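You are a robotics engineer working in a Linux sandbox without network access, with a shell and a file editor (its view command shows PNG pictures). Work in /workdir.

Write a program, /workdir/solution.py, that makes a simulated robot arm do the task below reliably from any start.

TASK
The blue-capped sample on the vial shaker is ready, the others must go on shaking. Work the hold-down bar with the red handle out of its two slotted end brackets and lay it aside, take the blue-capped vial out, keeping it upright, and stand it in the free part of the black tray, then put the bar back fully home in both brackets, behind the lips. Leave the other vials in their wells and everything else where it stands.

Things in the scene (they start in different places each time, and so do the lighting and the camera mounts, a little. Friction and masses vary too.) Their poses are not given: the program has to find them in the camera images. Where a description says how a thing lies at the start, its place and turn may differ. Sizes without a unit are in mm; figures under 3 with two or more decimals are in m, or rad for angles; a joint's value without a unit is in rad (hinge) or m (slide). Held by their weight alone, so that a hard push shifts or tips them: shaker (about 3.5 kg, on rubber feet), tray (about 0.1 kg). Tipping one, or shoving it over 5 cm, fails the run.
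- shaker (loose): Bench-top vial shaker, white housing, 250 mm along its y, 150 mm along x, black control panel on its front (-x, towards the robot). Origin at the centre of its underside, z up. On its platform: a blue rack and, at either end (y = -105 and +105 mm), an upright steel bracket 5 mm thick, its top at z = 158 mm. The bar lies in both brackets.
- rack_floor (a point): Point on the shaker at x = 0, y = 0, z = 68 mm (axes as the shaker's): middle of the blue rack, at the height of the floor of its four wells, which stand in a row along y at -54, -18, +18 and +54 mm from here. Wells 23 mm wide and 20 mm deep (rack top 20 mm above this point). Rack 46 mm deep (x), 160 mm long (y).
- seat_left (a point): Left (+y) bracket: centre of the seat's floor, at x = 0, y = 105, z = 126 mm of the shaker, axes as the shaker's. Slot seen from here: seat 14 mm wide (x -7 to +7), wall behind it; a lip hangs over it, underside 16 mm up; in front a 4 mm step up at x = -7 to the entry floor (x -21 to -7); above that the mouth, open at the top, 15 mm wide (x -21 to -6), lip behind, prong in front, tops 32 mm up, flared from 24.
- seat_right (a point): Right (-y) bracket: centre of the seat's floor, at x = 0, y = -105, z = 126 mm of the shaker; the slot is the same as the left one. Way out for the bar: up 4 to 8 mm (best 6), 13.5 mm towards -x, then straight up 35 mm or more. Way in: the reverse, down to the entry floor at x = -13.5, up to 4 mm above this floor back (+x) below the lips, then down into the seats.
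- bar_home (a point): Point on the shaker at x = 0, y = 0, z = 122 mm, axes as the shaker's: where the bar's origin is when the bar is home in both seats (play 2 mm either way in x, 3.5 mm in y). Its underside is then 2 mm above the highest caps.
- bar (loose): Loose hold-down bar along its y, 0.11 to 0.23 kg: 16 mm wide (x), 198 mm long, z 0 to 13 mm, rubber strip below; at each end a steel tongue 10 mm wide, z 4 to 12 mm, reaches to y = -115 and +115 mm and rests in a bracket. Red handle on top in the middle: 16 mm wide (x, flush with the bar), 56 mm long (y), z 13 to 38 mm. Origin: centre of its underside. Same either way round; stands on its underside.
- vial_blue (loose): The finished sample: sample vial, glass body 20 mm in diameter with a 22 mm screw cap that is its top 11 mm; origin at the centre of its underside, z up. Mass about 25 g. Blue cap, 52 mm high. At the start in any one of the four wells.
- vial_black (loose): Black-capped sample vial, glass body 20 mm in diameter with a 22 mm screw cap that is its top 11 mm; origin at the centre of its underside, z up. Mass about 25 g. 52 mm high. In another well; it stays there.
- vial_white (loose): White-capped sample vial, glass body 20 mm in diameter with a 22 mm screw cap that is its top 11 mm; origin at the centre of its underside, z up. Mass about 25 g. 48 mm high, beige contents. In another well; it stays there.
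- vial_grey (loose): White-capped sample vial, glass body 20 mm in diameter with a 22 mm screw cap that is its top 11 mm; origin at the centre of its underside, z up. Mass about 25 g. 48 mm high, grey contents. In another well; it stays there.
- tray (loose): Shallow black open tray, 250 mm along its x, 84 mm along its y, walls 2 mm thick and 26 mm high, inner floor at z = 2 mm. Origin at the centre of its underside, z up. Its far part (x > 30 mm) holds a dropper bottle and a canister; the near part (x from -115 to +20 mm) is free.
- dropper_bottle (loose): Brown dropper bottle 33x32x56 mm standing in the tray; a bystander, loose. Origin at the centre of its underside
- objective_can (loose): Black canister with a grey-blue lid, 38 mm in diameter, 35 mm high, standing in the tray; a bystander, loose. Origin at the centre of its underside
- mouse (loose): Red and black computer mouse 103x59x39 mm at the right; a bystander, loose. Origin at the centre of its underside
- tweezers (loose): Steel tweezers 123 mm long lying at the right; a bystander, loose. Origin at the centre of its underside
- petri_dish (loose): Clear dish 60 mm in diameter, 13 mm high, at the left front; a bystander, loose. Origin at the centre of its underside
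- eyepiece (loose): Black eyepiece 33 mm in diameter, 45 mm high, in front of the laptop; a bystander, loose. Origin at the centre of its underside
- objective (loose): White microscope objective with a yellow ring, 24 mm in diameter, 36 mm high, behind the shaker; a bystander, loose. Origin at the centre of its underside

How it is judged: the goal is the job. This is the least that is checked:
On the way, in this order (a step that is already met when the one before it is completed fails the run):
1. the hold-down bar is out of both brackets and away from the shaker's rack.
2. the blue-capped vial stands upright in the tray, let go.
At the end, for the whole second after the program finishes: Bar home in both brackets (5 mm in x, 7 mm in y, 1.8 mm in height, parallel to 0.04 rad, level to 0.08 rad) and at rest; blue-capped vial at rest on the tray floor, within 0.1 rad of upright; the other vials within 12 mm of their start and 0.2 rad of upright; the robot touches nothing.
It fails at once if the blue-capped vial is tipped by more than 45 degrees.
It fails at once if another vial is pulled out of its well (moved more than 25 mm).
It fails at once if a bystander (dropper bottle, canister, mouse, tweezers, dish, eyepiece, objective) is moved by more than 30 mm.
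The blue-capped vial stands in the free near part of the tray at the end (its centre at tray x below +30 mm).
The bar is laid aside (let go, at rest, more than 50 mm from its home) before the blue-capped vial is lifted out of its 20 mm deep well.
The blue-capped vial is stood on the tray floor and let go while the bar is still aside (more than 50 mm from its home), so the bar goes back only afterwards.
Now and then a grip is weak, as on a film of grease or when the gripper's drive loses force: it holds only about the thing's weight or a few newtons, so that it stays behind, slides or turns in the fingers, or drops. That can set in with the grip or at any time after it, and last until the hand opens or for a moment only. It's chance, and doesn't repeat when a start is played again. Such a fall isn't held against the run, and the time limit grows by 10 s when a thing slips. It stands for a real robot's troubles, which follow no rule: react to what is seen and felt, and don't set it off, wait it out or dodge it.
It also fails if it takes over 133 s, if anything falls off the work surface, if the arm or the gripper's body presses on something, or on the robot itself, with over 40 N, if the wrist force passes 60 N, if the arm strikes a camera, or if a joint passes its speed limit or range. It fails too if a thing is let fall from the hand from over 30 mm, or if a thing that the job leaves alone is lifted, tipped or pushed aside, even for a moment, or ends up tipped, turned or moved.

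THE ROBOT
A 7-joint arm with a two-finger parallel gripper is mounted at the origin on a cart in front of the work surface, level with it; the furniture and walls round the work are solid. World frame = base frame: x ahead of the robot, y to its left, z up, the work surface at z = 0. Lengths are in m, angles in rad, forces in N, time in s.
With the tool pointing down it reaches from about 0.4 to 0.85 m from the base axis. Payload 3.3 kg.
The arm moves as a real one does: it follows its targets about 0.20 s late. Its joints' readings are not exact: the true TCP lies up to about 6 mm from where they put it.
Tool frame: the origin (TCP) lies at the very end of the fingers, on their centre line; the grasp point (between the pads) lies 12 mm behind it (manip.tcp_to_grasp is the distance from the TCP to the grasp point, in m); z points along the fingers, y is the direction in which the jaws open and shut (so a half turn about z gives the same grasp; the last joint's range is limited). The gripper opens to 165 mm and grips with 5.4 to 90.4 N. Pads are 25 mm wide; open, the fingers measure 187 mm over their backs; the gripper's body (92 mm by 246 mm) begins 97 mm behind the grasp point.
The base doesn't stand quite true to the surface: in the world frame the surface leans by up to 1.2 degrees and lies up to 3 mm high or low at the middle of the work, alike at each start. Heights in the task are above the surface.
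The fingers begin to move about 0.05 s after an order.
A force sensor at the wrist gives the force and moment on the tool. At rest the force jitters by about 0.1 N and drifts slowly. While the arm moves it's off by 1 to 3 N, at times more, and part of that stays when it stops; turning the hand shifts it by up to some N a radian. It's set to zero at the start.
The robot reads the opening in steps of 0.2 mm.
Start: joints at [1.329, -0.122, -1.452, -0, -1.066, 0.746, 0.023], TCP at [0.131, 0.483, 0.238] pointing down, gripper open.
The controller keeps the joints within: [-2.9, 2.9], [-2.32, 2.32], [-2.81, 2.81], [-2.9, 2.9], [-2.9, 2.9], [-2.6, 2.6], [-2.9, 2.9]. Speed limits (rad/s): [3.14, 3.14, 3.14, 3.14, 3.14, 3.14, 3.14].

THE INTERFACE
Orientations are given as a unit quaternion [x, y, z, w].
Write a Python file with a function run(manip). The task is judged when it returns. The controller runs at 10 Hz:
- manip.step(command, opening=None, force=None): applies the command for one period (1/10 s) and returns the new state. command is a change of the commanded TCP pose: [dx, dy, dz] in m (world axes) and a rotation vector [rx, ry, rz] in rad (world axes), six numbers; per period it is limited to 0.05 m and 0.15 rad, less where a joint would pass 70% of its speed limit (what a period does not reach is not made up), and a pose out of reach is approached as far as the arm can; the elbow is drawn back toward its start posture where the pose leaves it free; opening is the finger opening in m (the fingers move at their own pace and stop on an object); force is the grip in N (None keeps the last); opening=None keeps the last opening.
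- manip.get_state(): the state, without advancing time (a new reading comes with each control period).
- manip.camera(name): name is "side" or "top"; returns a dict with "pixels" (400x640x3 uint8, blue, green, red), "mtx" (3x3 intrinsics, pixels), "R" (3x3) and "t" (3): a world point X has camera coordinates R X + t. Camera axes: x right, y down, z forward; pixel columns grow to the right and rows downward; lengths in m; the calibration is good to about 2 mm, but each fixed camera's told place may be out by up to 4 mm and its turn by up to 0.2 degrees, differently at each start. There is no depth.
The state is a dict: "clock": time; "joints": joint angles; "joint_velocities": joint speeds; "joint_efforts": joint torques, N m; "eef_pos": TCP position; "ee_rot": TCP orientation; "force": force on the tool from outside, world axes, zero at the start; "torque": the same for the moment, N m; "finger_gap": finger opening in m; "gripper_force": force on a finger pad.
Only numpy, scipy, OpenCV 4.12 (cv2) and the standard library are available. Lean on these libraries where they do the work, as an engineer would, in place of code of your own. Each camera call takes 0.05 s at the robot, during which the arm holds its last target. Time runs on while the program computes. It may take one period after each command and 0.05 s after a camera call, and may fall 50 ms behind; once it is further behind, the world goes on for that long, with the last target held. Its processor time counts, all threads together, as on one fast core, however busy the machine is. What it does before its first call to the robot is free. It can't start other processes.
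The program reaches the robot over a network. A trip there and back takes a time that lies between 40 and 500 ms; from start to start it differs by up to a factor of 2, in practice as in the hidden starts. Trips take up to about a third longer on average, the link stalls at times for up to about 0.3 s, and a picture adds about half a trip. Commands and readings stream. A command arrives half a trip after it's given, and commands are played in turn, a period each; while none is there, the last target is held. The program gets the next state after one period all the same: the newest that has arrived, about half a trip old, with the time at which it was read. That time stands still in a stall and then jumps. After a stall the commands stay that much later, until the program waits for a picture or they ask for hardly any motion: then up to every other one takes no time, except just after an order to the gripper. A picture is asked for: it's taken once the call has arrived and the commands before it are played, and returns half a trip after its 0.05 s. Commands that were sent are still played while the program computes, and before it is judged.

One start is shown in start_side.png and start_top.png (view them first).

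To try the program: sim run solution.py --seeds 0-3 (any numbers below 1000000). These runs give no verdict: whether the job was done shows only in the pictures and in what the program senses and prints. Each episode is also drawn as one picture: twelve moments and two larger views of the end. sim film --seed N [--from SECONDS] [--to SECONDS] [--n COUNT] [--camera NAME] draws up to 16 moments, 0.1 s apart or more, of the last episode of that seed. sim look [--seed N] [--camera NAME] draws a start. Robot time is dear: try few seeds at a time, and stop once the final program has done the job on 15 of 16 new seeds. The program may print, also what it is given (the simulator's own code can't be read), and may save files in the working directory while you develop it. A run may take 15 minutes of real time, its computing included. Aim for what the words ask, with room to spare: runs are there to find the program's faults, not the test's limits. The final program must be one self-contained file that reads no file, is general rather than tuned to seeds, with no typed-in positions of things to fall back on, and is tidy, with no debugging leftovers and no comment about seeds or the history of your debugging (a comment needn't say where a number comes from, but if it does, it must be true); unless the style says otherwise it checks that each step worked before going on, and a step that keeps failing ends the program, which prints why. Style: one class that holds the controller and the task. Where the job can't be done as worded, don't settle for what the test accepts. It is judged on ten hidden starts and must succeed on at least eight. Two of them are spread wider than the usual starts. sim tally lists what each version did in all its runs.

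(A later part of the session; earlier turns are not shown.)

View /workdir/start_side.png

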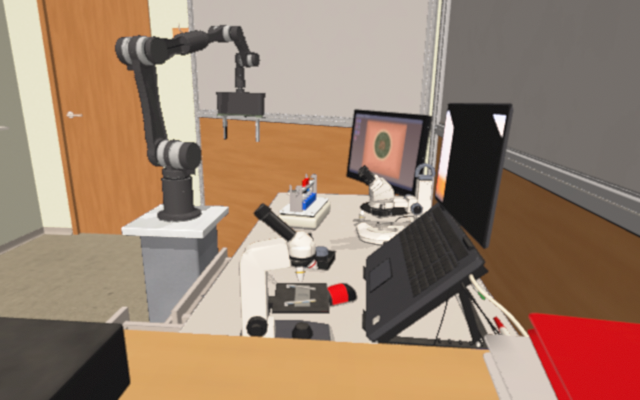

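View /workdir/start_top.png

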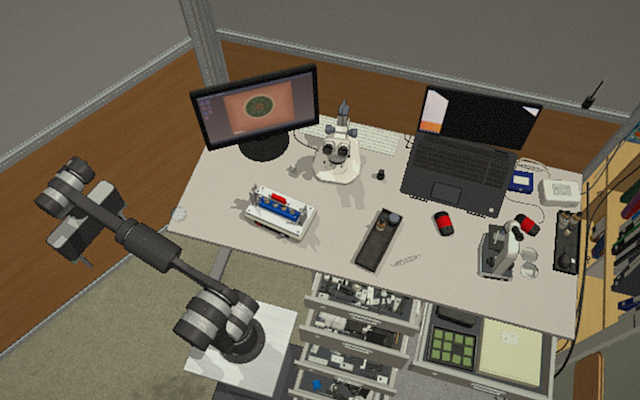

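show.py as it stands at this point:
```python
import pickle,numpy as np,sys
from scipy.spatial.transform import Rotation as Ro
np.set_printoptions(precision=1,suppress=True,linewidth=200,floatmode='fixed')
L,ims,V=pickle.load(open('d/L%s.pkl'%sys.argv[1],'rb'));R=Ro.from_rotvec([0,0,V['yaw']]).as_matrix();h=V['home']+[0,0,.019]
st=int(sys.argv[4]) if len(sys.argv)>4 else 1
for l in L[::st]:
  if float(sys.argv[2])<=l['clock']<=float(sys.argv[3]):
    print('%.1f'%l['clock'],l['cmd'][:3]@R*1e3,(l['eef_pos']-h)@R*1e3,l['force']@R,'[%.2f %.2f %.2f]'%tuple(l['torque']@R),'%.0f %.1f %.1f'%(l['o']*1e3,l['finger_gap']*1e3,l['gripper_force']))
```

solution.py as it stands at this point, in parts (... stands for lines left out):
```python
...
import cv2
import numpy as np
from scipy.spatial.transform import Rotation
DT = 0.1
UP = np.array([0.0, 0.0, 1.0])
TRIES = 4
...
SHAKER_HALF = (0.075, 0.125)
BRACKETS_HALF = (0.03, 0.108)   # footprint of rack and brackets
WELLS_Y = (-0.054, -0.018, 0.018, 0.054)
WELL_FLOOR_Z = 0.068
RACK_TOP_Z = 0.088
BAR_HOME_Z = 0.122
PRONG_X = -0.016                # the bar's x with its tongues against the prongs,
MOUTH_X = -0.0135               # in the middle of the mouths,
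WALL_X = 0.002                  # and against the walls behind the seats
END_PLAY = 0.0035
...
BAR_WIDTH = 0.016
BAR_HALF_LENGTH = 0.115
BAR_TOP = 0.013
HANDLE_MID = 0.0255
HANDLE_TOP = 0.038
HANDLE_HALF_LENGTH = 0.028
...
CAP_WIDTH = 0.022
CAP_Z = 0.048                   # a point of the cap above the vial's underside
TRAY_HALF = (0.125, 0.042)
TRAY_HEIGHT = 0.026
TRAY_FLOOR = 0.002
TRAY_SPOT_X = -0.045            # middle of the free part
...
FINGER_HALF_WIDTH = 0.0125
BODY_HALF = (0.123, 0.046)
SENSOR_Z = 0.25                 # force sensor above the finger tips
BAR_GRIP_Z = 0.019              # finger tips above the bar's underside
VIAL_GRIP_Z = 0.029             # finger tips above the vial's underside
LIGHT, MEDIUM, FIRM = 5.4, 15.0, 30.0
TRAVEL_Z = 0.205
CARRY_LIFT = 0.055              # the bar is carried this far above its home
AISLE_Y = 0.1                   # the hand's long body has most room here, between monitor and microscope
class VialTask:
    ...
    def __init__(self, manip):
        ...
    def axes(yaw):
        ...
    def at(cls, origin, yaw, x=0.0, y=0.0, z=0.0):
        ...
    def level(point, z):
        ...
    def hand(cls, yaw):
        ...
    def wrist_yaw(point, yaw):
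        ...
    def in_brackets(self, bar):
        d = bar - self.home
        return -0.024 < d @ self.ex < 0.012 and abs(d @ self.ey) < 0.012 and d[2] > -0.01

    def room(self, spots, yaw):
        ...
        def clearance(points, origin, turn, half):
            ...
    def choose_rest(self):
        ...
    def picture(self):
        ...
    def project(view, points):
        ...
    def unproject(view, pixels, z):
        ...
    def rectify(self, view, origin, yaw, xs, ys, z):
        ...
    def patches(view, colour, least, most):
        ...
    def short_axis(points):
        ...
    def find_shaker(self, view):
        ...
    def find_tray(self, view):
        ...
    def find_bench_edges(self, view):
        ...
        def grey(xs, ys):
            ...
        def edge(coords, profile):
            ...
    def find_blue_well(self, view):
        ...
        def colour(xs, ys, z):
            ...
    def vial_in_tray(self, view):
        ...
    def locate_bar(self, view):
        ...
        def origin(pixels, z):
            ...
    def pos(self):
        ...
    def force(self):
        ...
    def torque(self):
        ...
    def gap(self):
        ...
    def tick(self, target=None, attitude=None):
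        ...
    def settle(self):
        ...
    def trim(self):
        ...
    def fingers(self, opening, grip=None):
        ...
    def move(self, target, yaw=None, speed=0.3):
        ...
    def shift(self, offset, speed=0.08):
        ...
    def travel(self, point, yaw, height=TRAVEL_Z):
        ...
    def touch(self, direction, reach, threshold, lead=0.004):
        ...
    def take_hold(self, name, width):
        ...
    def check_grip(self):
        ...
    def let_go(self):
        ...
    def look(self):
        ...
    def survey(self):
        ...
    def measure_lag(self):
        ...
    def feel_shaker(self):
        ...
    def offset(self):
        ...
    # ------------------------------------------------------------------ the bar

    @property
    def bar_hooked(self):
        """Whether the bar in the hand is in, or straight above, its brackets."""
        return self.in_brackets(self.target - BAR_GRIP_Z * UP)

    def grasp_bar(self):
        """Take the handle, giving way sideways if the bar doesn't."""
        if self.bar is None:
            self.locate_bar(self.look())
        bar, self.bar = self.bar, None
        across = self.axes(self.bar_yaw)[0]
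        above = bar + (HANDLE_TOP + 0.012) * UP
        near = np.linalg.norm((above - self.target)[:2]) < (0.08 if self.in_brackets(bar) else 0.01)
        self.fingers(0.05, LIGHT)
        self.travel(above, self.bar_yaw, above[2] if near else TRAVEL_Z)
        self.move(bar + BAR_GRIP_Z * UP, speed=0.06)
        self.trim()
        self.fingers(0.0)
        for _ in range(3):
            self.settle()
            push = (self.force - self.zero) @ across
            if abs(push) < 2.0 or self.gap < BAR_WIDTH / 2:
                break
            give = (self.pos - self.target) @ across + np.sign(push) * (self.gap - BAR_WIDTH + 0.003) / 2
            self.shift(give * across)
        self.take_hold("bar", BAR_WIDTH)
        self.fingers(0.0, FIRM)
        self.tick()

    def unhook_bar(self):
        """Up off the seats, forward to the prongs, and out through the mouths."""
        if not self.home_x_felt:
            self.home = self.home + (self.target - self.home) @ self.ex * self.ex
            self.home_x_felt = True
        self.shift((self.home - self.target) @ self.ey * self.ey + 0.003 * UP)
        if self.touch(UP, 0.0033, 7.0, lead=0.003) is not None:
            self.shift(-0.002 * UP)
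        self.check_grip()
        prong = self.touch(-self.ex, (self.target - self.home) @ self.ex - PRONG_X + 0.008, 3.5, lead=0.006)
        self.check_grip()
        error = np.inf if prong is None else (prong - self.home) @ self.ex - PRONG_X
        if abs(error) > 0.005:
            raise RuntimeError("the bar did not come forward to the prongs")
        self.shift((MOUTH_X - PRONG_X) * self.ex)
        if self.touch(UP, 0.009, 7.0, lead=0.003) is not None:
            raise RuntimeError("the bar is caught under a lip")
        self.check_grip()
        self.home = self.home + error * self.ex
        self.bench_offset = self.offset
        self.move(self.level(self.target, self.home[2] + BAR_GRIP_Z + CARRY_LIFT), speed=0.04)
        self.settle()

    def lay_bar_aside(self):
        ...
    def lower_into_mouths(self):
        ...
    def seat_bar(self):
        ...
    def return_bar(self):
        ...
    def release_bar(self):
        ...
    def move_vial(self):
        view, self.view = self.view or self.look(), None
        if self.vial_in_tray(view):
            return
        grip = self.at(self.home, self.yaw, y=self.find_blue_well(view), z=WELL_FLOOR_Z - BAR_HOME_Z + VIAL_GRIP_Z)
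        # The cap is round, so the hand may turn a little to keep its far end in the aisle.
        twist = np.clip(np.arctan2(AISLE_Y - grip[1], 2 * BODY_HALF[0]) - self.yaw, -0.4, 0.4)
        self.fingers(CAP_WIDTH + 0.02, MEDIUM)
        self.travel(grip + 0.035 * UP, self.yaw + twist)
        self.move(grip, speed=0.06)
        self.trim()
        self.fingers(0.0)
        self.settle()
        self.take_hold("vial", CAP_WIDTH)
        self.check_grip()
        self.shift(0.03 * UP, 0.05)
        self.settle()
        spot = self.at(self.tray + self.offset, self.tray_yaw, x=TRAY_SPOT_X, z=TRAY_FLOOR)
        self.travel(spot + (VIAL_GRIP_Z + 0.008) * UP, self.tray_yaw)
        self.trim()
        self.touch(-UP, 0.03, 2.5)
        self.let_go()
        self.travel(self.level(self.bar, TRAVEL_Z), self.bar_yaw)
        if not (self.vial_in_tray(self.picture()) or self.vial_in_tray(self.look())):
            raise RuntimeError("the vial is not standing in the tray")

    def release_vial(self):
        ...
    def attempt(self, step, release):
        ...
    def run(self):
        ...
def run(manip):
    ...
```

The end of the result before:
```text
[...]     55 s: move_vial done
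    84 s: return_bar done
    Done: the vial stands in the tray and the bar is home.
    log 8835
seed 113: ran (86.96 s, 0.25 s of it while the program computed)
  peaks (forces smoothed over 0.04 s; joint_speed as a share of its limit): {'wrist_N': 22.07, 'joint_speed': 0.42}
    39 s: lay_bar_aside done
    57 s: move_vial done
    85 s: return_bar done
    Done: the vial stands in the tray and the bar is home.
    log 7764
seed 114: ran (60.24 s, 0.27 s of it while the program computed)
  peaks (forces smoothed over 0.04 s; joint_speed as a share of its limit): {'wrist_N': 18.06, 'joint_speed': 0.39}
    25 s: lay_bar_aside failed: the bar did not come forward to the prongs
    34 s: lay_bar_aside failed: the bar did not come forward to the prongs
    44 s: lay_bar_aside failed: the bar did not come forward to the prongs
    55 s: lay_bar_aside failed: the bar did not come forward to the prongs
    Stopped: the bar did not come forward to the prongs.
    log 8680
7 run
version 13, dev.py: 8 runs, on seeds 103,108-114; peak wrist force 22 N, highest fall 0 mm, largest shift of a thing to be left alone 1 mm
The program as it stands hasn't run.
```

```bash
cd /workdir; awk '/^seed 114: ran/,/log/' o.txt; python3 show.py 8680 15 26 2; cat o1.txt; python3 show.py 4902 76 82 3; grep -h "touch \[-1" o*.txt
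```

```text
seed 114: ran (60.24 s, 0.27 s of it while the program computed)
  peaks (forces smoothed over 0.04 s; joint_speed as a share of its limit): {'wrist_N': 18.06, 'joint_speed': 0.39}
  printed:
      8.9 touch [ 0.  0. -1.] [1.000e-01 5.700e+01 1.131e+02] [-1.4  0.2  6.6] [0.01 0.32 0.02]
      13.5 touch [ 0. -1.  0.] [-1.000e-01  3.850e+01  1.209e+02] [-0.5  6.2  0.2] [1.37 0.03 0.08]
      22.1 none  [0. 0. 1.] [-4.1 -1.   4.1] [ 0.2 -0.6  0.6] [-0.14 -0.06  0.01]
      24.9 touch [-1.  0.  0.] [-10.6   0.1   6.9] [ 5.2  0.3 -3.2] [ 0.02 -1.28  0.13]
    25 s: lay_bar_aside failed: the bar did not come forward to the prongs
      26.9 touch [ 0.  0. -1.] [-10.4  -0.1   4. ] [1.4 0.4 7.2] [ 0.06 -0.42  0.14]
      34.1 none  [0. 0. 1.] [-9.6  0.4  5.6] [ 4.9  0.3 -2.4] [ 0.   -1.31  0.48]
      34.2 touch [-1.  0.  0.] [-9.6  0.4  5.6] [ 4.8  0.3 -2.5] [ 0.01 -1.31  0.48]
    34 s: lay_bar_aside failed: the bar did not come forward to the prongs
      37.2 none  [ 0.  0. -1.] [-9.6 -0.1 -0. ] [3.9 0.6 0.3] [-0.05 -1.07  0.37]
      44.1 none  [0. 0. 1.] [-9.5 -0.3  6.3] [ 4.  -0.1 -2.5] [ 0.03 -1.02  0.43]
      44.2 touch [-1.  0.  0.] [-9.5 -0.3  6.3] [ 4.2 -0.2 -2.7] [ 0.02 -1.03  0.43]
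    44 s: lay_bar_aside failed: the bar did not come forward to the prongs
      47.2 none  [ 0.  0. -1.] [-9.6 -0.3 -0. ] [ 3.9 -0.  -0.8] [-0.05 -0.89  0.29]
      54.5 none  [0. 0. 1.] [-9.5 -0.1  6.1] [ 4.2  0.5 -2.8] [ 0.1  -0.93  0.39]
      54.6 touch [-1.  0.  0.] [-9.5 -0.1  6.1] [ 4.3  0.6 -2.9] [ 0.11 -0.95  0.4 ]
    55 s: lay_bar_aside failed: the bar did not come forward to the prongs
      57.5 none  [ 0.  0. -1.] [-9.6 -0.4 -0. ] [ 3.2 -0.2 -0.4] [-0.03 -0.81  0.28]
    Stopped: the bar did not come forward to the prongs.
    log 8680
15.0 [ 0.0  0.0 -5.7] [-0.1 12.2 30.4] [-0.4  1.1  0.3] [-0.08 -0.00 0.01] 50 49.9 0.0
15.2 [0.0 0.0 0.0] [-0.3 -2.3 30.6] [ 0.1  1.6 -0.4] [0.00 0.01 0.03] 50 49.9 0.0
15.4 [0.0 0.0 0.0] [ 0.5 -2.5 24.0] [ 0.1  0.9 -0.2] [-0.07 0.02 0.02] 50 49.9 0.0
15.7 [0.0 0.0 0.0] [-0.1 -2.4  8.1] [-0.1  1.5 -0.8] [-0.05 -0.00 0.02] 50 49.9 0.0
15.8 [0.0 0.0 0.0] [-0.3 -2.8  2.3] [-0.1  1.4 -0.6] [-0.05 0.00 0.00] 50 49.9 0.0
16.1 [0.0 0.0 0.0] [-0.0 -3.3  0.1] [0.1 1.2 0.1] [-0.03 0.01 0.01] 50 49.9 0.0
16.3 [0.0 0.0 0.0] [-0.0 -3.4 -0.2] [-0.0  1.5  0.0] [-0.03 0.00 0.01] 50 49.9 0.0
16.4 [0.0 0.0 0.0] [-0.1 -3.4 -0.2] [-0.1  1.5  0.0] [-0.04 0.01 0.01] 0 49.9 0.0
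16.6 [0.0 0.0 0.0] [-0.1 -3.4 -0.3] [-0.3  1.5 -0.2] [-0.03 0.00 0.02] 0 49.9 0.0
16.9 [0.0 0.0 0.0] [-0.1 -3.5 -0.3] [-0.0  1.6 -0.2] [-0.04 0.01 0.03] 0 49.9 0.0
17.1 [0.0 0.0 0.0] [ 1.5 -3.7 -0.2] [-1.7  2.2  2.7] [-0.01 -0.33 0.01] 0 19.1 1.9
17.3 [0.0 0.0 0.0] [ 3.1 -3.7 -0.0] [0.4 1.8 1.3] [0.08 -0.28 0.08] 0 16.7 5.3
17.5 [0.0 0.0 0.0] [ 2.9 -3.7 -0.0] [2.4 1.6 1.0] [0.02 -0.75 0.07] 0 16.7 5.4
17.6 [-0.0  1.8  1.5] [ 2.7 -3.7  0.0] [ 4.6  1.5 -0.1] [-0.01 -1.23 0.07] 0 16.9 5.4
17.8 [0.0 0.0 0.0] [ 2.6 -3.7  0.1] [ 4.7  1.6 -1.6] [-0.02 -1.29 0.09] 0 16.9 5.4
18.1 [0.0 0.0 0.0] [ 3.0 -3.7  0.2] [ 5.3  1.5 -1.6] [0.03 -1.55 0.16] 0 16.3 29.6
18.2 [0.0 0.0 0.0] [ 2.9 -3.3  0.3] [ 6.3 -0.1 -1.8] [-0.32 -1.77 0.19] 0 16.3 29.6
18.4 [0.0 0.0 0.0] [ 2.9 -2.4  0.7] [ 6.9 -0.1 -2.4] [-0.33 -1.78 0.17] 0 16.3 29.6
18.6 [0.0 0.0 0.8] [ 2.9 -2.2  0.8] [ 6.5  0.0 -2.5] [-0.36 -1.81 0.17] 0 16.3 29.6
18.9 [0.0 0.0 0.1] [ 2.9 -2.2  0.8] [ 6.6  0.1 -2.7] [-0.35 -1.81 0.19] 0 16.3 29.6
19.1 [0.0 0.0 0.1] [ 2.9 -2.2  0.8] [ 6.5  0.0 -2.5] [-0.36 -1.81 0.18] 0 16.3 29.6
19.3 [0.0 0.0 0.1] [ 2.8 -2.1  1.2] [ 6.7  0.7 -2.7] [-0.17 -1.84 0.18] 0 16.3 29.6
19.5 [0.0 0.0 0.1] [ 2.8 -2.0  1.5] [ 6.8  0.9 -2.9] [-0.13 -1.83 0.18] 0 16.3 29.6
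19.7 [0.0 0.0 0.1] [ 2.8 -2.0  1.7] [ 6.9  0.9 -3.1] [-0.11 -1.84 0.18] 0 16.3 29.6
19.9 [0.0 0.0 0.1] [ 2.8 -2.0  1.8] [ 6.7  0.7 -3.2] [-0.09 -1.84 0.18] 0 16.3 29.6
20.0 [0.0 0.0 0.1] [ 2.8 -1.9  2.0] [ 6.9  0.8 -3.2] [-0.06 -1.83 0.19] 0 16.3 29.6
20.2 [0.0 0.0 0.1] [ 2.7 -1.9  2.2] [ 6.6  1.0 -3.3] [-0.04 -1.83 0.19] 0 16.3 29.6
20.5 [0.0 0.0 0.1] [ 2.7 -1.9  2.3] [ 6.9  0.9 -3.3] [-0.01 -1.83 0.17] 0 16.3 29.6
20.6 [0.0 0.0 0.1] [ 2.7 -1.9  2.4] [ 6.7  0.9 -3.5] [-0.02 -1.82 0.20] 0 16.3 29.6
20.8 [0.0 0.0 0.1] [ 2.7 -1.9  2.6] [ 6.9  1.0 -3.5] [-0.01 -1.82 0.16] 0 16.3 29.6
21.1 [0.0 0.0 0.1] [ 2.6 -1.9  2.8] [ 6.9  1.3 -3.5] [0.01 -1.81 0.19] 0 16.3 29.6
21.3 [0.0 0.0 0.0] [ 2.6 -1.9  3.0] [ 6.9  1.3 -3.5] [-0.02 -1.81 0.17] 0 16.3 29.6
21.5 [0.0 0.0 0.0] [ 2.5 -1.9  3.1] [ 6.7  1.4 -3.4] [-0.01 -1.78 0.17] 0 16.3 29.6
21.7 [0.0 0.0 0.0] [ 2.5 -1.9  3.3] [ 6.7  1.4 -3.3] [-0.01 -1.78 0.16] 0 16.3 29.6
21.9 [0.0 0.0 0.0] [-0.4 -2.0  3.6] [ 4.6  1.7 -0.6] [-0.40 -1.23 -0.55] 0 16.3 29.8
22.1 [0.0 0.0 0.0] [-4.1 -1.0  4.1] [ 0.4  0.9 -0.5] [-0.12 -0.04 0.00] 0 16.1 29.5
22.2 [0.0 0.0 0.0] [-4.7 -0.1  4.5] [ 0.1  1.3 -2.2] [-0.04 0.01 0.02] 0 16.1 29.4
22.4 [0.0 0.0 0.0] [-5.4  0.0  5.4] [ 0.3  1.7 -1.9] [-0.05 0.00 -0.02] 0 16.1 29.4
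22.7 [0.0 0.0 0.0] [-5.2  0.1  5.8] [-0.0  1.6 -1.9] [-0.05 -0.01 0.01] 0 16.1 29.4
22.8 [-1.2 -0.0  0.0] [-5.2  0.1  5.9] [ 0.2  1.6 -1.9] [-0.03 -0.01 -0.00] 0 16.1 29.4
23.0 [-1.2 -0.0  0.0] [-5.2  0.1  5.9] [-0.1  1.7 -1.9] [-0.05 -0.00 -0.00] 0 16.1 29.4
23.2 [-1.2 -0.0  0.0] [-5.2  0.1  6.0] [ 0.3  1.5 -2.0] [-0.05 -0.01 0.01] 0 16.1 29.4
23.5 [-1.2 -0.0  0.0] [-3.0  0.0  7.9] [ 0.1  1.5 -3.8] [-0.08 0.02 0.01] 0 16.1 29.4
23.6 [-0.1 -0.0  0.0] [-3.6  0.0  7.4] [-0.0  1.2 -2.2] [-0.04 0.02 -0.00] 0 16.1 29.4
23.9 [-1.2 -0.0  0.0] [-6.3  0.1  6.5] [ 0.0  1.9 -1.9] [-0.04 0.01 0.02] 0 16.1 29.4
24.1 [-1.1  0.0  0.0] [-8.6  0.1  6.3] [-0.6  1.9 -1.6] [-0.06 0.02 0.04] 0 16.1 29.4
24.2 [-0.5 -0.0  0.0] [-9.6  0.1  6.2] [ 0.0  1.8 -1.8] [-0.05 0.03 0.03] 0 16.1 29.4
24.5 [-0.2  0.0  0.0] [-10.0   0.1   6.2] [-0.2  1.9 -2.4] [-0.04 -0.04 0.06] 0 16.1 29.4
24.6 [-0.1 -0.0  0.0] [-10.4   0.2   6.4] [ 2.1  1.7 -2.7] [-0.03 -0.53 0.11] 0 16.1 29.5
24.9 [ 5.8 -0.0  0.0] [-10.6   0.1   6.9] [ 5.5  1.8 -3.2] [0.03 -1.38 0.13] 0 16.3 29.5
25.0 [0.0 0.0 0.0] [-10.7   0.1   7.1] [ 5.6  1.8 -3.4] [0.04 -1.45 0.15] 0 16.3 29.5
25.3 [0.0 0.0 0.0] [-10.7   0.1   7.2] [ 6.6  1.8 -3.5] [0.03 -1.60 0.12] 0 16.3 29.6
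25.5 [0.0 0.0 0.0] [-10.7   0.0   6.8] [ 5.2  1.8 -1.4] [-0.03 -1.24 0.09] 0 16.5 14.8
25.7 [0.0 0.0 0.0] [-10.6   0.0   6.6] [ 4.4  1.6 -1.2] [-0.03 -1.10 0.10] 0 16.5 14.8
25.8 [ 0.0  0.0 -1.2] [-10.6   0.0   6.4] [ 4.3  1.6 -1.3] [-0.02 -1.06 0.10] 0 16.5 14.8
seed 103: ran (95.85 s, 0.25 s of it while the program computed)
  peaks (forces smoothed over 0.04 s; joint_speed as a share of its limit): {'wrist_N': 22.05, 'joint_speed': 0.42}
  printed:
      7.4 touch [ 0.  0. -1.] [-1.000e-01  5.690e+01  1.141e+02] [-1.   0.   6.7] [ 0.15  0.37 -0.01]
      12.2 touch [-0. -1.  0.] [ -0.2  27.7 122.1] [-0.6  7.5  2.3] [ 1.93  0.13 -0.08]
      20.1 none  [0. 0. 1.] [-0.1 -0.2  6. ] [ 0.1  0.4 -2.5] [ 0.08 -0.01 -0.03]
      22.7 touch [-1. -0.  0.] [-17.8  -0.2   6.9] [ 5.2  0.6 -3.2] [ 0.1  -1.35  0.19]
      26.6 none  [0. 0. 1.] [-15.4  -0.2  15. ] [-0.   0.5 -2.4] [ 0.07 -0.01 -0.04]
      34.8 touch [ 0.  0. -1.] [-178.9 -157.4 -123.7] [-2.2  1.6 13.7] [ 0.46  0.67 -0.03]
    38 s: lay_bar_aside done
      51.6 touch [ 0.  0. -1.] [ -76.2 -276.2 -115. ] [-0.1  0.3  6.2] [ 0.11  0.14 -0.  ]
    54 s: move_vial done
    59 s: return_bar failed: the grip on the bar is weak
      62.1 none  [ 0.  0. -1.] [-178.9 -157.3 -123.8] [0.5 0.  0.8] [ 0.03 -0.05 -0.01]
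      76.2 none  [ 0.  0. -1.] [-13.5   0.   12.9] [-0.   0.4  0.2] [ 0.08 -0.03 -0.04]
      80.1 none  [ 0.  0. -1.] [-13.4   0.   -4.1] [-0.2  0.4  3.5] [ 0.06 -0.07 -0.04]
    80 s: return_bar failed: the bar did not come to rest on the entry floors
      80.9 none  [ 0.  0. -1.] [-13.4   0.   -4.2] [-0.2  0.4  3.5] [ 0.07 -0.06 -0.04]
      88.2 touch [1. 0. 0.] [2.3 0.2 1.2] [-4.9  0.3 -1.6] [0.06 1.17 0.39]
      91.4 touch [ 0.  0. -1.] [ 0.5 -0.1 -4.5] [-1.5  0.3  6.1] [ 0.09  0.32 -0.03]
    94 s: return_bar done
    Done: the vial stands in the tray and the bar is home.
    log 4902
seed 103 drawn, picture: /workdir/pics/film_39_103.png
1 run
76.0 [0.0 0.0 0.0] [-13.5   0.0  12.9] [ 0.9  1.6 -2.4] [0.07 -0.02 -0.03] 0 15.9 30.0
76.3 [0.0 0.0 0.0] [-13.5   0.0  12.9] [ 0.9  1.7 -2.5] [0.07 -0.04 -0.03] 0 15.9 30.0
76.6 [0.0 0.0 0.0] [-13.4   0.0  12.9] [ 0.7  1.3 -0.7] [0.06 -0.03 -0.05] 0 15.9 15.0
76.9 [0.0 0.0 0.0] [-13.4   0.0  12.9] [ 0.9  1.4 -0.4] [0.07 -0.02 -0.04] 0 15.9 15.0
77.2 [ 0.0  0.0 -1.2] [-13.4   0.0  12.9] [ 0.8  1.6 -0.4] [0.06 -0.01 -0.02] 0 15.9 15.0
77.5 [ 0.0  0.0 -0.1] [-13.3   0.0  12.6] [0.3 1.6 1.0] [0.04 0.05 -0.04] 0 15.9 15.0
77.8 [ 0.0  0.0 -1.2] [-13.4   0.0   9.6] [0.3 1.3 1.0] [0.04 0.00 -0.05] 0 15.9 15.0
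78.1 [ 0.0  0.0 -0.4] [-13.4   0.0   8.0] [0.8 1.7 0.8] [0.04 -0.03 -0.05] 0 15.9 15.0
78.4 [ 0.0  0.0 -0.9] [-13.4   0.0   5.4] [0.5 1.1 0.5] [0.04 -0.07 -0.03] 0 15.9 15.0
78.7 [ 0.0  0.0 -0.6] [-13.4   0.0   3.5] [0.5 1.5 0.9] [0.05 -0.07 -0.04] 0 15.9 15.0
79.0 [ 0.0  0.0 -0.8] [-13.4   0.0   1.2] [0.5 1.2 0.5] [0.05 -0.06 -0.02] 0 15.9 15.0
79.3 [ 0.0  0.0 -0.4] [-13.4   0.0  -1.0] [0.8 1.1 0.9] [0.04 -0.08 -0.01] 0 15.9 15.0
79.6 [0.0 0.0 0.0] [-13.4   0.0  -3.2] [1.0 1.2 0.8] [0.06 -0.09 -0.03] 0 15.9 15.0
79.9 [0.0 0.0 0.0] [-13.4   0.0  -4.1] [0.9 1.4 0.8] [0.07 -0.05 -0.04] 0 15.9 15.0
80.2 [0.0 0.0 0.0] [-13.4   0.0  -4.1] [0.9 1.7 0.9] [0.09 -0.07 -0.02] 0 15.9 15.0
80.5 [0.0 0.0 0.0] [-13.4   0.0  -4.2] [0.7 1.6 0.8] [0.08 -0.07 -0.04] 0 15.9 15.0
80.8 [0.0 0.0 0.0] [-13.4   0.0  -4.2] [0.8 1.5 0.9] [0.07 -0.07 -0.05] 0 15.9 15.0
81.1 [0.0 0.0 0.0] [-13.4   0.0  -4.2] [0.7 1.5 0.8] [0.07 -0.07 -0.03] 38 15.9 15.0
81.4 [0.0 0.0 3.6] [-14.3   0.0  -4.5] [-0.4  1.4 -0.7] [0.05 0.04 -0.04] 38 33.2 0.0
81.7 [0.0 0.0 8.7] [-14.3   0.0  -4.6] [ 0.3  1.6 -0.6] [0.08 0.00 -0.05] 38 38.0 0.0
      23.7 touch [-1. -0.  0.] [-16.9  -0.1   6.8] [ 4.6  0.6 -2.2] [ 0.15 -1.18  0.05]
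      22.4 touch [-1.  0.  0.] [-13.7   0.4   6.8] [ 4.7  0.3 -3.2] [ 0.12 -1.21  0.18]
      24.4 touch [-1.  0.  0.] [-15.5   0.4   6.8] [ 5.4  0.  -2.7] [ 0.08 -1.24  0.06]
      20.1 touch [-1. -0.  0.] [-18.1   0.2   6.7] [ 4.5 -0.5 -2. ] [-0.06 -1.12  0.26]
      20.9 touch [-1.  0.  0.] [-18.   -0.6   6.9] [ 5.5  0.3 -2.3] [ 0.11 -1.26 -0.02]
      22.5 touch [-1.  0.  0.] [-17.7   0.7   6.9] [ 5.3  0.1 -3. ] [ 0.01 -1.32  0.32]
      24.9 touch [-1.  0.  0.] [-10.6   0.1   6.9] [ 5.2  0.3 -3.2] [ 0.02 -1.28  0.13]
      34.2 touch [-1.  0.  0.] [-9.6  0.4  5.6] [ 4.8  0.3 -2.5] [ 0.01 -1.31  0.48]
      44.2 touch [-1.  0.  0.] [-9.5 -0.3  6.3] [ 4.2 -0.2 -2.7] [ 0.02 -1.03  0.43]
      54.6 touch [-1.  0.  0.] [-9.5 -0.1  6.1] [ 4.3  0.6 -2.9] [ 0.11 -0.95  0.4 ]
      22.7 touch [-1. -0.  0.] [-17.8  -0.2   6.9] [ 5.2  0.6 -3.2] [ 0.1  -1.35  0.19]
      21.9 touch [-1.  0.  0.] [-15.   -0.3   6.9] [ 4.5  0.4 -2.1] [ 0.15 -1.15  0.07]
      22.2 touch [-1.  0.  0.] [-16.7  -0.4   6.9] [ 5.2  0.5 -2.4] [ 0.21 -1.32  0.29]
```

```bash
cd /workdir; python3 - <<'E'
s=open('solution.py').read()
def rep(a,b):
    global s
    assert s.count(a)==1,(s.count(a),a); s=s.replace(a,b)
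rep('''    def grasp_bar(self):
        """Take the handle, giving way sideways if the bar doesn't."""
''','''    def close_on_bar(self, grip):
        """Close the fingers, and give way sideways as long as the bar doesn't."""
        across = self.axes(self.hand_yaw)[0]
        self.fingers(0.0, grip)
        for _ in range(TRIES):
            self.settle()
            push = (self.force - self.zero) @ across
            if abs(push) < 2.0 or self.gap < BAR_WIDTH / 2:
                return
            give = (self.pos - self.target) @ across + np.sign(push) * (self.gap - BAR_WIDTH + 0.003) / 2
            self.shift(give * across)

    def grasp_bar(self):
''')
rep('''        across = self.axes(self.bar_yaw)[0]
''','')
i=s.index("        self.fingers(0.0)\n        for _ in range(3):"); j=s.index("    def unhook_bar")
s=s[:i]+'''        self.close_on_bar(LIGHT)
        self.take_hold("bar", BAR_WIDTH)
        self.close_on_bar(FIRM)
        self.check_grip()

'''+s[j:]
rep("- PRONG_X + 0.008, 3.5","- PRONG_X + 0.009, 3.5")
rep("abs(error) > 0.005","abs(error) > 0.009")
rep('''            self.shift(-0.002 * UP)
        self.check_grip()
''','''            self.shift(-0.002 * UP)
''')
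open('solution.py','w').write(s)
E
cat solution.py wrap.py > dev.py; sim run dev.py --seeds 114-121 > o.txt; cat o.txt | grep -v -E " touch | none |drawn|printed"  | cut -c1-150; grep -E "touch \[ ?-?1\." o.txt;  sim tally | tail -2
```

```text
seed 114: ran (95.86 s, 0.28 s of it while the program computed)
  peaks (forces smoothed over 0.04 s; joint_speed as a share of its limit): {'wrist_N': 21.62, 'joint_speed': 0.39}
    44 s: lay_bar_aside done
    61 s: move_vial done
    94 s: return_bar done
    Done: the vial stands in the tray and the bar is home.
    log 8680
seed 115: ran (80.63 s, 0.24 s of it while the program computed)
  peaks (forces smoothed over 0.04 s; joint_speed as a share of its limit): {'wrist_N': 19.69, 'joint_speed': 0.4}
    36 s: lay_bar_aside done
    53 s: move_vial done
    79 s: return_bar done
    Done: the vial stands in the tray and the bar is home.
    log 8233
seed 116: ran (81.83 s, 0.23 s of it while the program computed)
  peaks (forces smoothed over 0.04 s; joint_speed as a share of its limit): {'wrist_N': 20.9, 'joint_speed': 0.43}
    35 s: lay_bar_aside done
    53 s: move_vial done
    80 s: return_bar done
    Done: the vial stands in the tray and the bar is home.
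    log 3091
seed 117: ran (82.03 s, 0.22 s of it while the program computed)
  peaks (forces smoothed over 0.04 s; joint_speed as a share of its limit): {'wrist_N': 16.39, 'joint_speed': 0.55}
    35 s: lay_bar_aside done
    53 s: move_vial done
    80 s: return_bar done
    Done: the vial stands in the tray and the bar is home.
    log 8785
seed 118: ran (82.12 s, 0.24 s of it while the program computed)
  peaks (forces smoothed over 0.04 s; joint_speed as a share of its limit): {'wrist_N': 21.58, 'joint_speed': 0.36}
    37 s: lay_bar_aside done
    54 s: move_vial done
    80 s: return_bar done
    Done: the vial stands in the tray and the bar is home.
    log 3653
seed 119: ran (87.22 s, 0.23 s of it while the program computed)
  peaks (forces smoothed over 0.04 s; joint_speed as a share of its limit): {'wrist_N': 19.86, 'joint_speed': 0.42}
    39 s: lay_bar_aside done
    56 s: move_vial done
    85 s: return_bar done
    Done: the vial stands in the tray and the bar is home.
    log 7692
seed 120: ran (85.31 s, 0.25 s of it while the program computed)
  peaks (forces smoothed over 0.04 s; joint_speed as a share of its limit): {'wrist_N': 20.47, 'joint_speed': 0.47}
    38 s: lay_bar_aside done
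    56 s: move_vial done
    83 s: return_bar done
    Done: the vial stands in the tray and the bar is home.
    log 9543
seed 121: ran (96.5 s, 0.22 s of it while the program computed)
  peaks (forces smoothed over 0.04 s; joint_speed as a share of its limit): {'wrist_N': 21.14, 'joint_speed': 0.49}
    43 s: lay_bar_aside done
    63 s: move_vial done
    94 s: return_bar done
    Done: the vial stands in the tray and the bar is home.
    log 0847
8 run
      26.9 touch [-1.  0.  0.] [-15.    0.1   6.8] [ 4.8  0.1 -2.8] [ 0.02 -1.27  0.18]
      87.4 touch [ 1. -0.  0.] [ 2.8 -0.2  4.5] [-5.4 -0.5  0.9] [-0.08  1.26  0.49]
      21.4 touch [-1.  0.  0.] [-17.4   0.7   6.9] [ 5.5 -0.3 -2.1] [-0.1  -1.27  0.4 ]
      73.6 touch [ 1. -0.  0.] [ 2.5 -0.1  4.6] [-4.8  0.   0.5] [0.04 1.25 0.4 ]
      21.3 touch [-1. -0.  0.] [-16.8   0.1   7. ] [ 5.7 -0.4 -2.9] [-0.   -1.35  0.36]
      74.2 touch [1. 0. 0.] [ 2.3 -0.1  4.7] [-4.2 -0.6  0.6] [-0.06  1.07  0.42]
      20.4 touch [-1. -0.  0.] [-13.9   0.2   6.7] [ 4.3  0.2 -2.7] [-0.   -0.87  0.24]
      74.3 touch [1. 0. 0.] [ 2.4 -0.3  5. ] [-4.8  0.1  1. ] [0.04 1.33 0.37]
      20.8 touch [-1.  0.  0.] [-15.    0.5   6.7] [ 4.2  0.9 -1.7] [ 0.16 -1.09  0.25]
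      74.7 touch [ 1. -0.  0.] [ 2.4 -0.3  4.8] [-4.6  0.1  0.4] [0.09 1.14 0.26]
      22.0 touch [-1. -0.  0.] [-17.2   0.1   6.6] [ 4.1  1.1 -1.8] [ 0.21 -1.05  0.33]
      79.3 touch [1. 0. 0.] [ 2.3 -0.5  4.7] [-5.2  0.4  0.3] [0.09 1.36 0.37]
      21.5 touch [-1.  0.  0.] [-15.    0.4   6.9] [ 4.8  1.  -2.3] [ 0.15 -1.28  0.13]
      77.8 touch [ 1. -0.  0.] [ 2.5 -0.2  4.8] [-5.5  0.2  0.9] [0.11 1.38 0.14]
      25.0 touch [-1. -0.  0.] [-16.6   0.7   6.5] [ 4.8 -0.2 -1.7] [ 0.   -1.09  0.21]
      88.2 touch [1. 0. 0.] [ 2.4 -0.2  8.9] [-4.6 -0.3  0.7] [0.06 1.11 0.23]
version 14, dev.py: 8 runs, on seeds 114-121; peak wrist force 22 N, highest fall 0 mm, largest shift of a thing to be left alone 1 mm
The program as it stands hasn't run.
```

```bash
cd /workdir; sed -i 's/return -0.024 < d @ self.ex < 0.012 and/return abs(d @ self.ex) < 0.024 and/' solution.py; sim run solution.py --seeds 200-207 > f1.txt; grep -v -E "drawn|printed| done$" f1.txt | cut -c1-150
```

```text
seed 200: ran (82.55 s, 0.21 s of it while the program computed)
  peaks (forces smoothed over 0.04 s; joint_speed as a share of its limit): {'wrist_N': 19.46, 'joint_speed': 0.51}
    Done: the vial stands in the tray and the bar is home.
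seed 201: ran (81.06 s, 0.2 s of it while the program computed)
  peaks (forces smoothed over 0.04 s; joint_speed as a share of its limit): {'wrist_N': 20.57, 'joint_speed': 0.48}
    Done: the vial stands in the tray and the bar is home.
seed 202: ran (84.1 s, 0.21 s of it while the program computed)
  peaks (forces smoothed over 0.04 s; joint_speed as a share of its limit): {'wrist_N': 21.59, 'joint_speed': 0.46}
    Done: the vial stands in the tray and the bar is home.
seed 203: ran (86.17 s, 0.21 s of it while the program computed)
  peaks (forces smoothed over 0.04 s; joint_speed as a share of its limit): {'wrist_N': 19.23, 'joint_speed': 0.36}
    57 s: return_bar failed: the grip on the bar is weak
    Done: the vial stands in the tray and the bar is home.
seed 204: ran (85.51 s, 0.21 s of it while the program computed)
  peaks (forces smoothed over 0.04 s; joint_speed as a share of its limit): {'wrist_N': 19.47, 'joint_speed': 0.33}
    17 s: lay_bar_aside failed: the grip on the bar is weak
    Done: the vial stands in the tray and the bar is home.
seed 205: ran (88.38 s, 0.22 s of it while the program computed)
  peaks (forces smoothed over 0.04 s; joint_speed as a share of its limit): {'wrist_N': 18.98, 'joint_speed': 0.54}
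    Done: the vial stands in the tray and the bar is home.
seed 206: ran (89.19 s, 0.17 s of it while the program computed)
  peaks (forces smoothed over 0.04 s; joint_speed as a share of its limit): {'wrist_N': 19.35, 'joint_speed': 0.45}
    Done: the vial stands in the tray and the bar is home.
seed 207: ran (84.88 s, 0.22 s of it while the program computed)
  peaks (forces smoothed over 0.04 s; joint_speed as a share of its limit): {'wrist_N': 19.91, 'joint_speed': 0.41}
    Done: the vial stands in the tray and the bar is home.
8 run
```

```bash
cd /workdir; sim run solution.py --seeds 208-215 > f2.txt; grep -v -E "drawn|printed| done$" f2.txt | cut -c1-150; sim tally | tail -2
python3 - <<'E'
import re,cv2,numpy as np
F=re.findall(r'picture: (\S+)',open('f1.txt').read()+open('f2.txt').read());R=[]
for f in F:
    im=cv2.imread(f)[675:,:600]; r=cv2.resize(im[175:295,190:400],None,fx=2.3,fy=2.3,interpolation=cv2.INTER_CUBIC);cv2.putText(r,f[-7:-4],(5,20),0,.7,(0,0,255),2);R.append(r)
cv2.imwrite('a.png',np.vstack([np.hstack(R[i:i+4]) for i in range(0,16,4)]))
E
```

View /workdir/a.png

```text
seed 208: ran (86.05 s, 0.17 s of it while the program computed)
  peaks (forces smoothed over 0.04 s; joint_speed as a share of its limit): {'wrist_N': 20.02, 'joint_speed': 0.49}
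    Done: the vial stands in the tray and the bar is home.
seed 209: ran (98.92 s, 0.18 s of it while the program computed)
  peaks (forces smoothed over 0.04 s; joint_speed as a share of its limit): {'wrist_N': 15.88, 'joint_speed': 0.36}
    43 s: move_vial failed: the grip on the vial is weak
    51 s: move_vial failed: the grip on the vial is weak
    Done: the vial stands in the tray and the bar is home.
seed 210: ran (93.35 s, 0.2 s of it while the program computed)
  peaks (forces smoothed over 0.04 s; joint_speed as a share of its limit): {'wrist_N': 22.37, 'joint_speed': 0.36}
    Done: the vial stands in the tray and the bar is home.
seed 211: ran (98.84 s, 0.22 s of it while the program computed)
  peaks (forces smoothed over 0.04 s; joint_speed as a share of its limit): {'wrist_N': 22.6, 'joint_speed': 0.36}
    61 s: return_bar failed: the grip on the bar is weak
    82 s: return_bar failed: the bar did not come to rest on the entry floors
    Done: the vial stands in the tray and the bar is home.
seed 212: ran (87.65 s, 0.22 s of it while the program computed)
  peaks (forces smoothed over 0.04 s; joint_speed as a share of its limit): {'wrist_N': 22.9, 'joint_speed': 0.4}
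    Done: the vial stands in the tray and the bar is home.
seed 213: ran (84.6 s, 0.24 s of it while the program computed)
  peaks (forces smoothed over 0.04 s; joint_speed as a share of its limit): {'wrist_N': 21.22, 'joint_speed': 0.33}
    Done: the vial stands in the tray and the bar is home.
seed 214: ran (89.18 s, 0.2 s of it while the program computed)
  peaks (forces smoothed over 0.04 s; joint_speed as a share of its limit): {'wrist_N': 20.61, 'joint_speed': 0.43}
    Done: the vial stands in the tray and the bar is home.
seed 215: ran (85.25 s, 0.22 s of it while the program computed)
  peaks (forces smoothed over 0.04 s; joint_speed as a share of its limit): {'wrist_N': 20.45, 'joint_speed': 0.42}
    Done: the vial stands in the tray and the bar is home.
8 run
version 14, dev.py: 8 runs, on seeds 114-121; peak wrist force 22 N, highest fall 0 mm, largest shift of a thing to be left alone 1 mm
version 15, solution.py as it stands: 16 runs, on seeds 200-215; peak wrist force 23 N, highest fall 0 mm, largest shift of a thing to be left alone 1 mm
```

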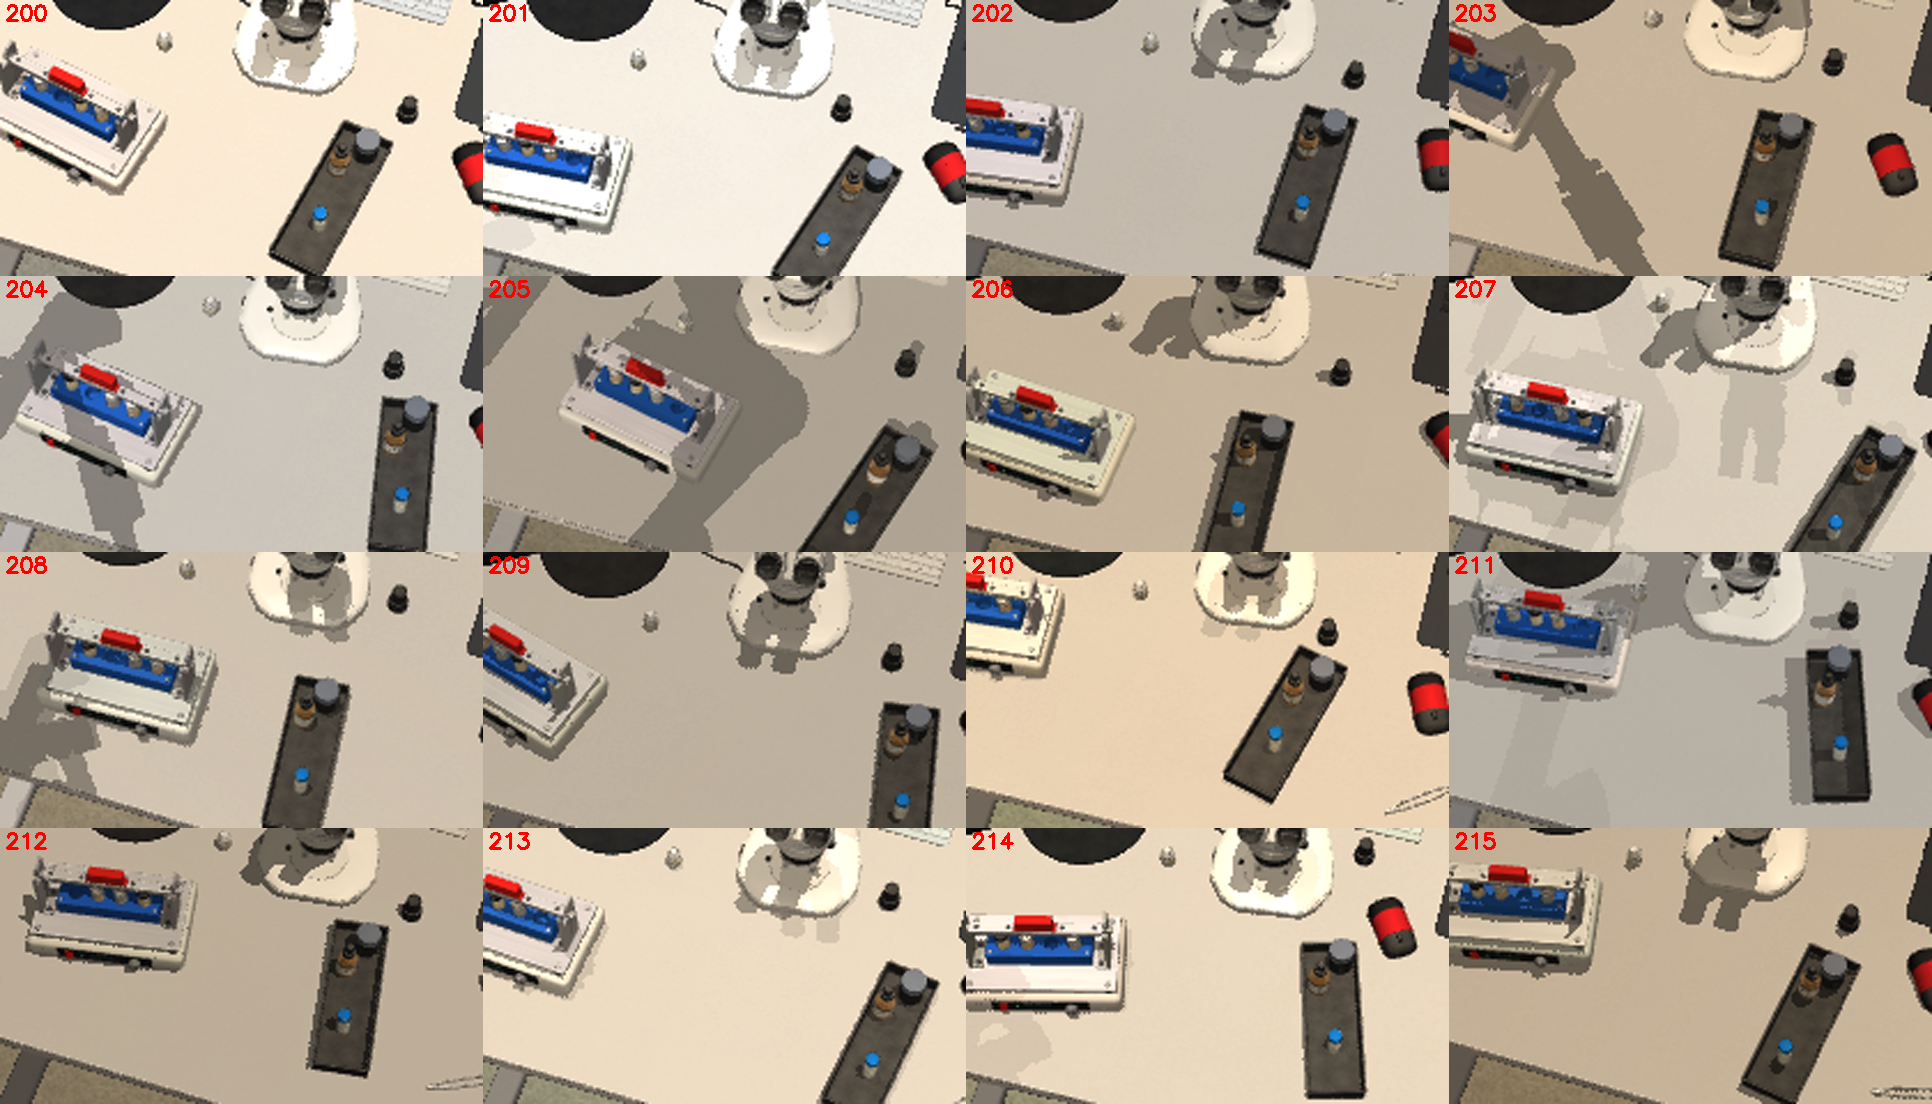

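```bash
cd /workdir; rm -rf d __pycache__ a.png b.png base.py dev.py e1.py i?.py log.pkl o*.txt f?.txt pics.py probe.py show.py t?.py u.py v.py vis.py wrap.py; ls; sim tally | tail -1
```

```text
pics
solution.py
start_side.png
start_top.png
version 15, solution.py as it stands: 16 runs, on seeds 200-215; peak wrist force 23 N, highest fall 0 mm, largest shift of a thing to be left alone 1 mm
```

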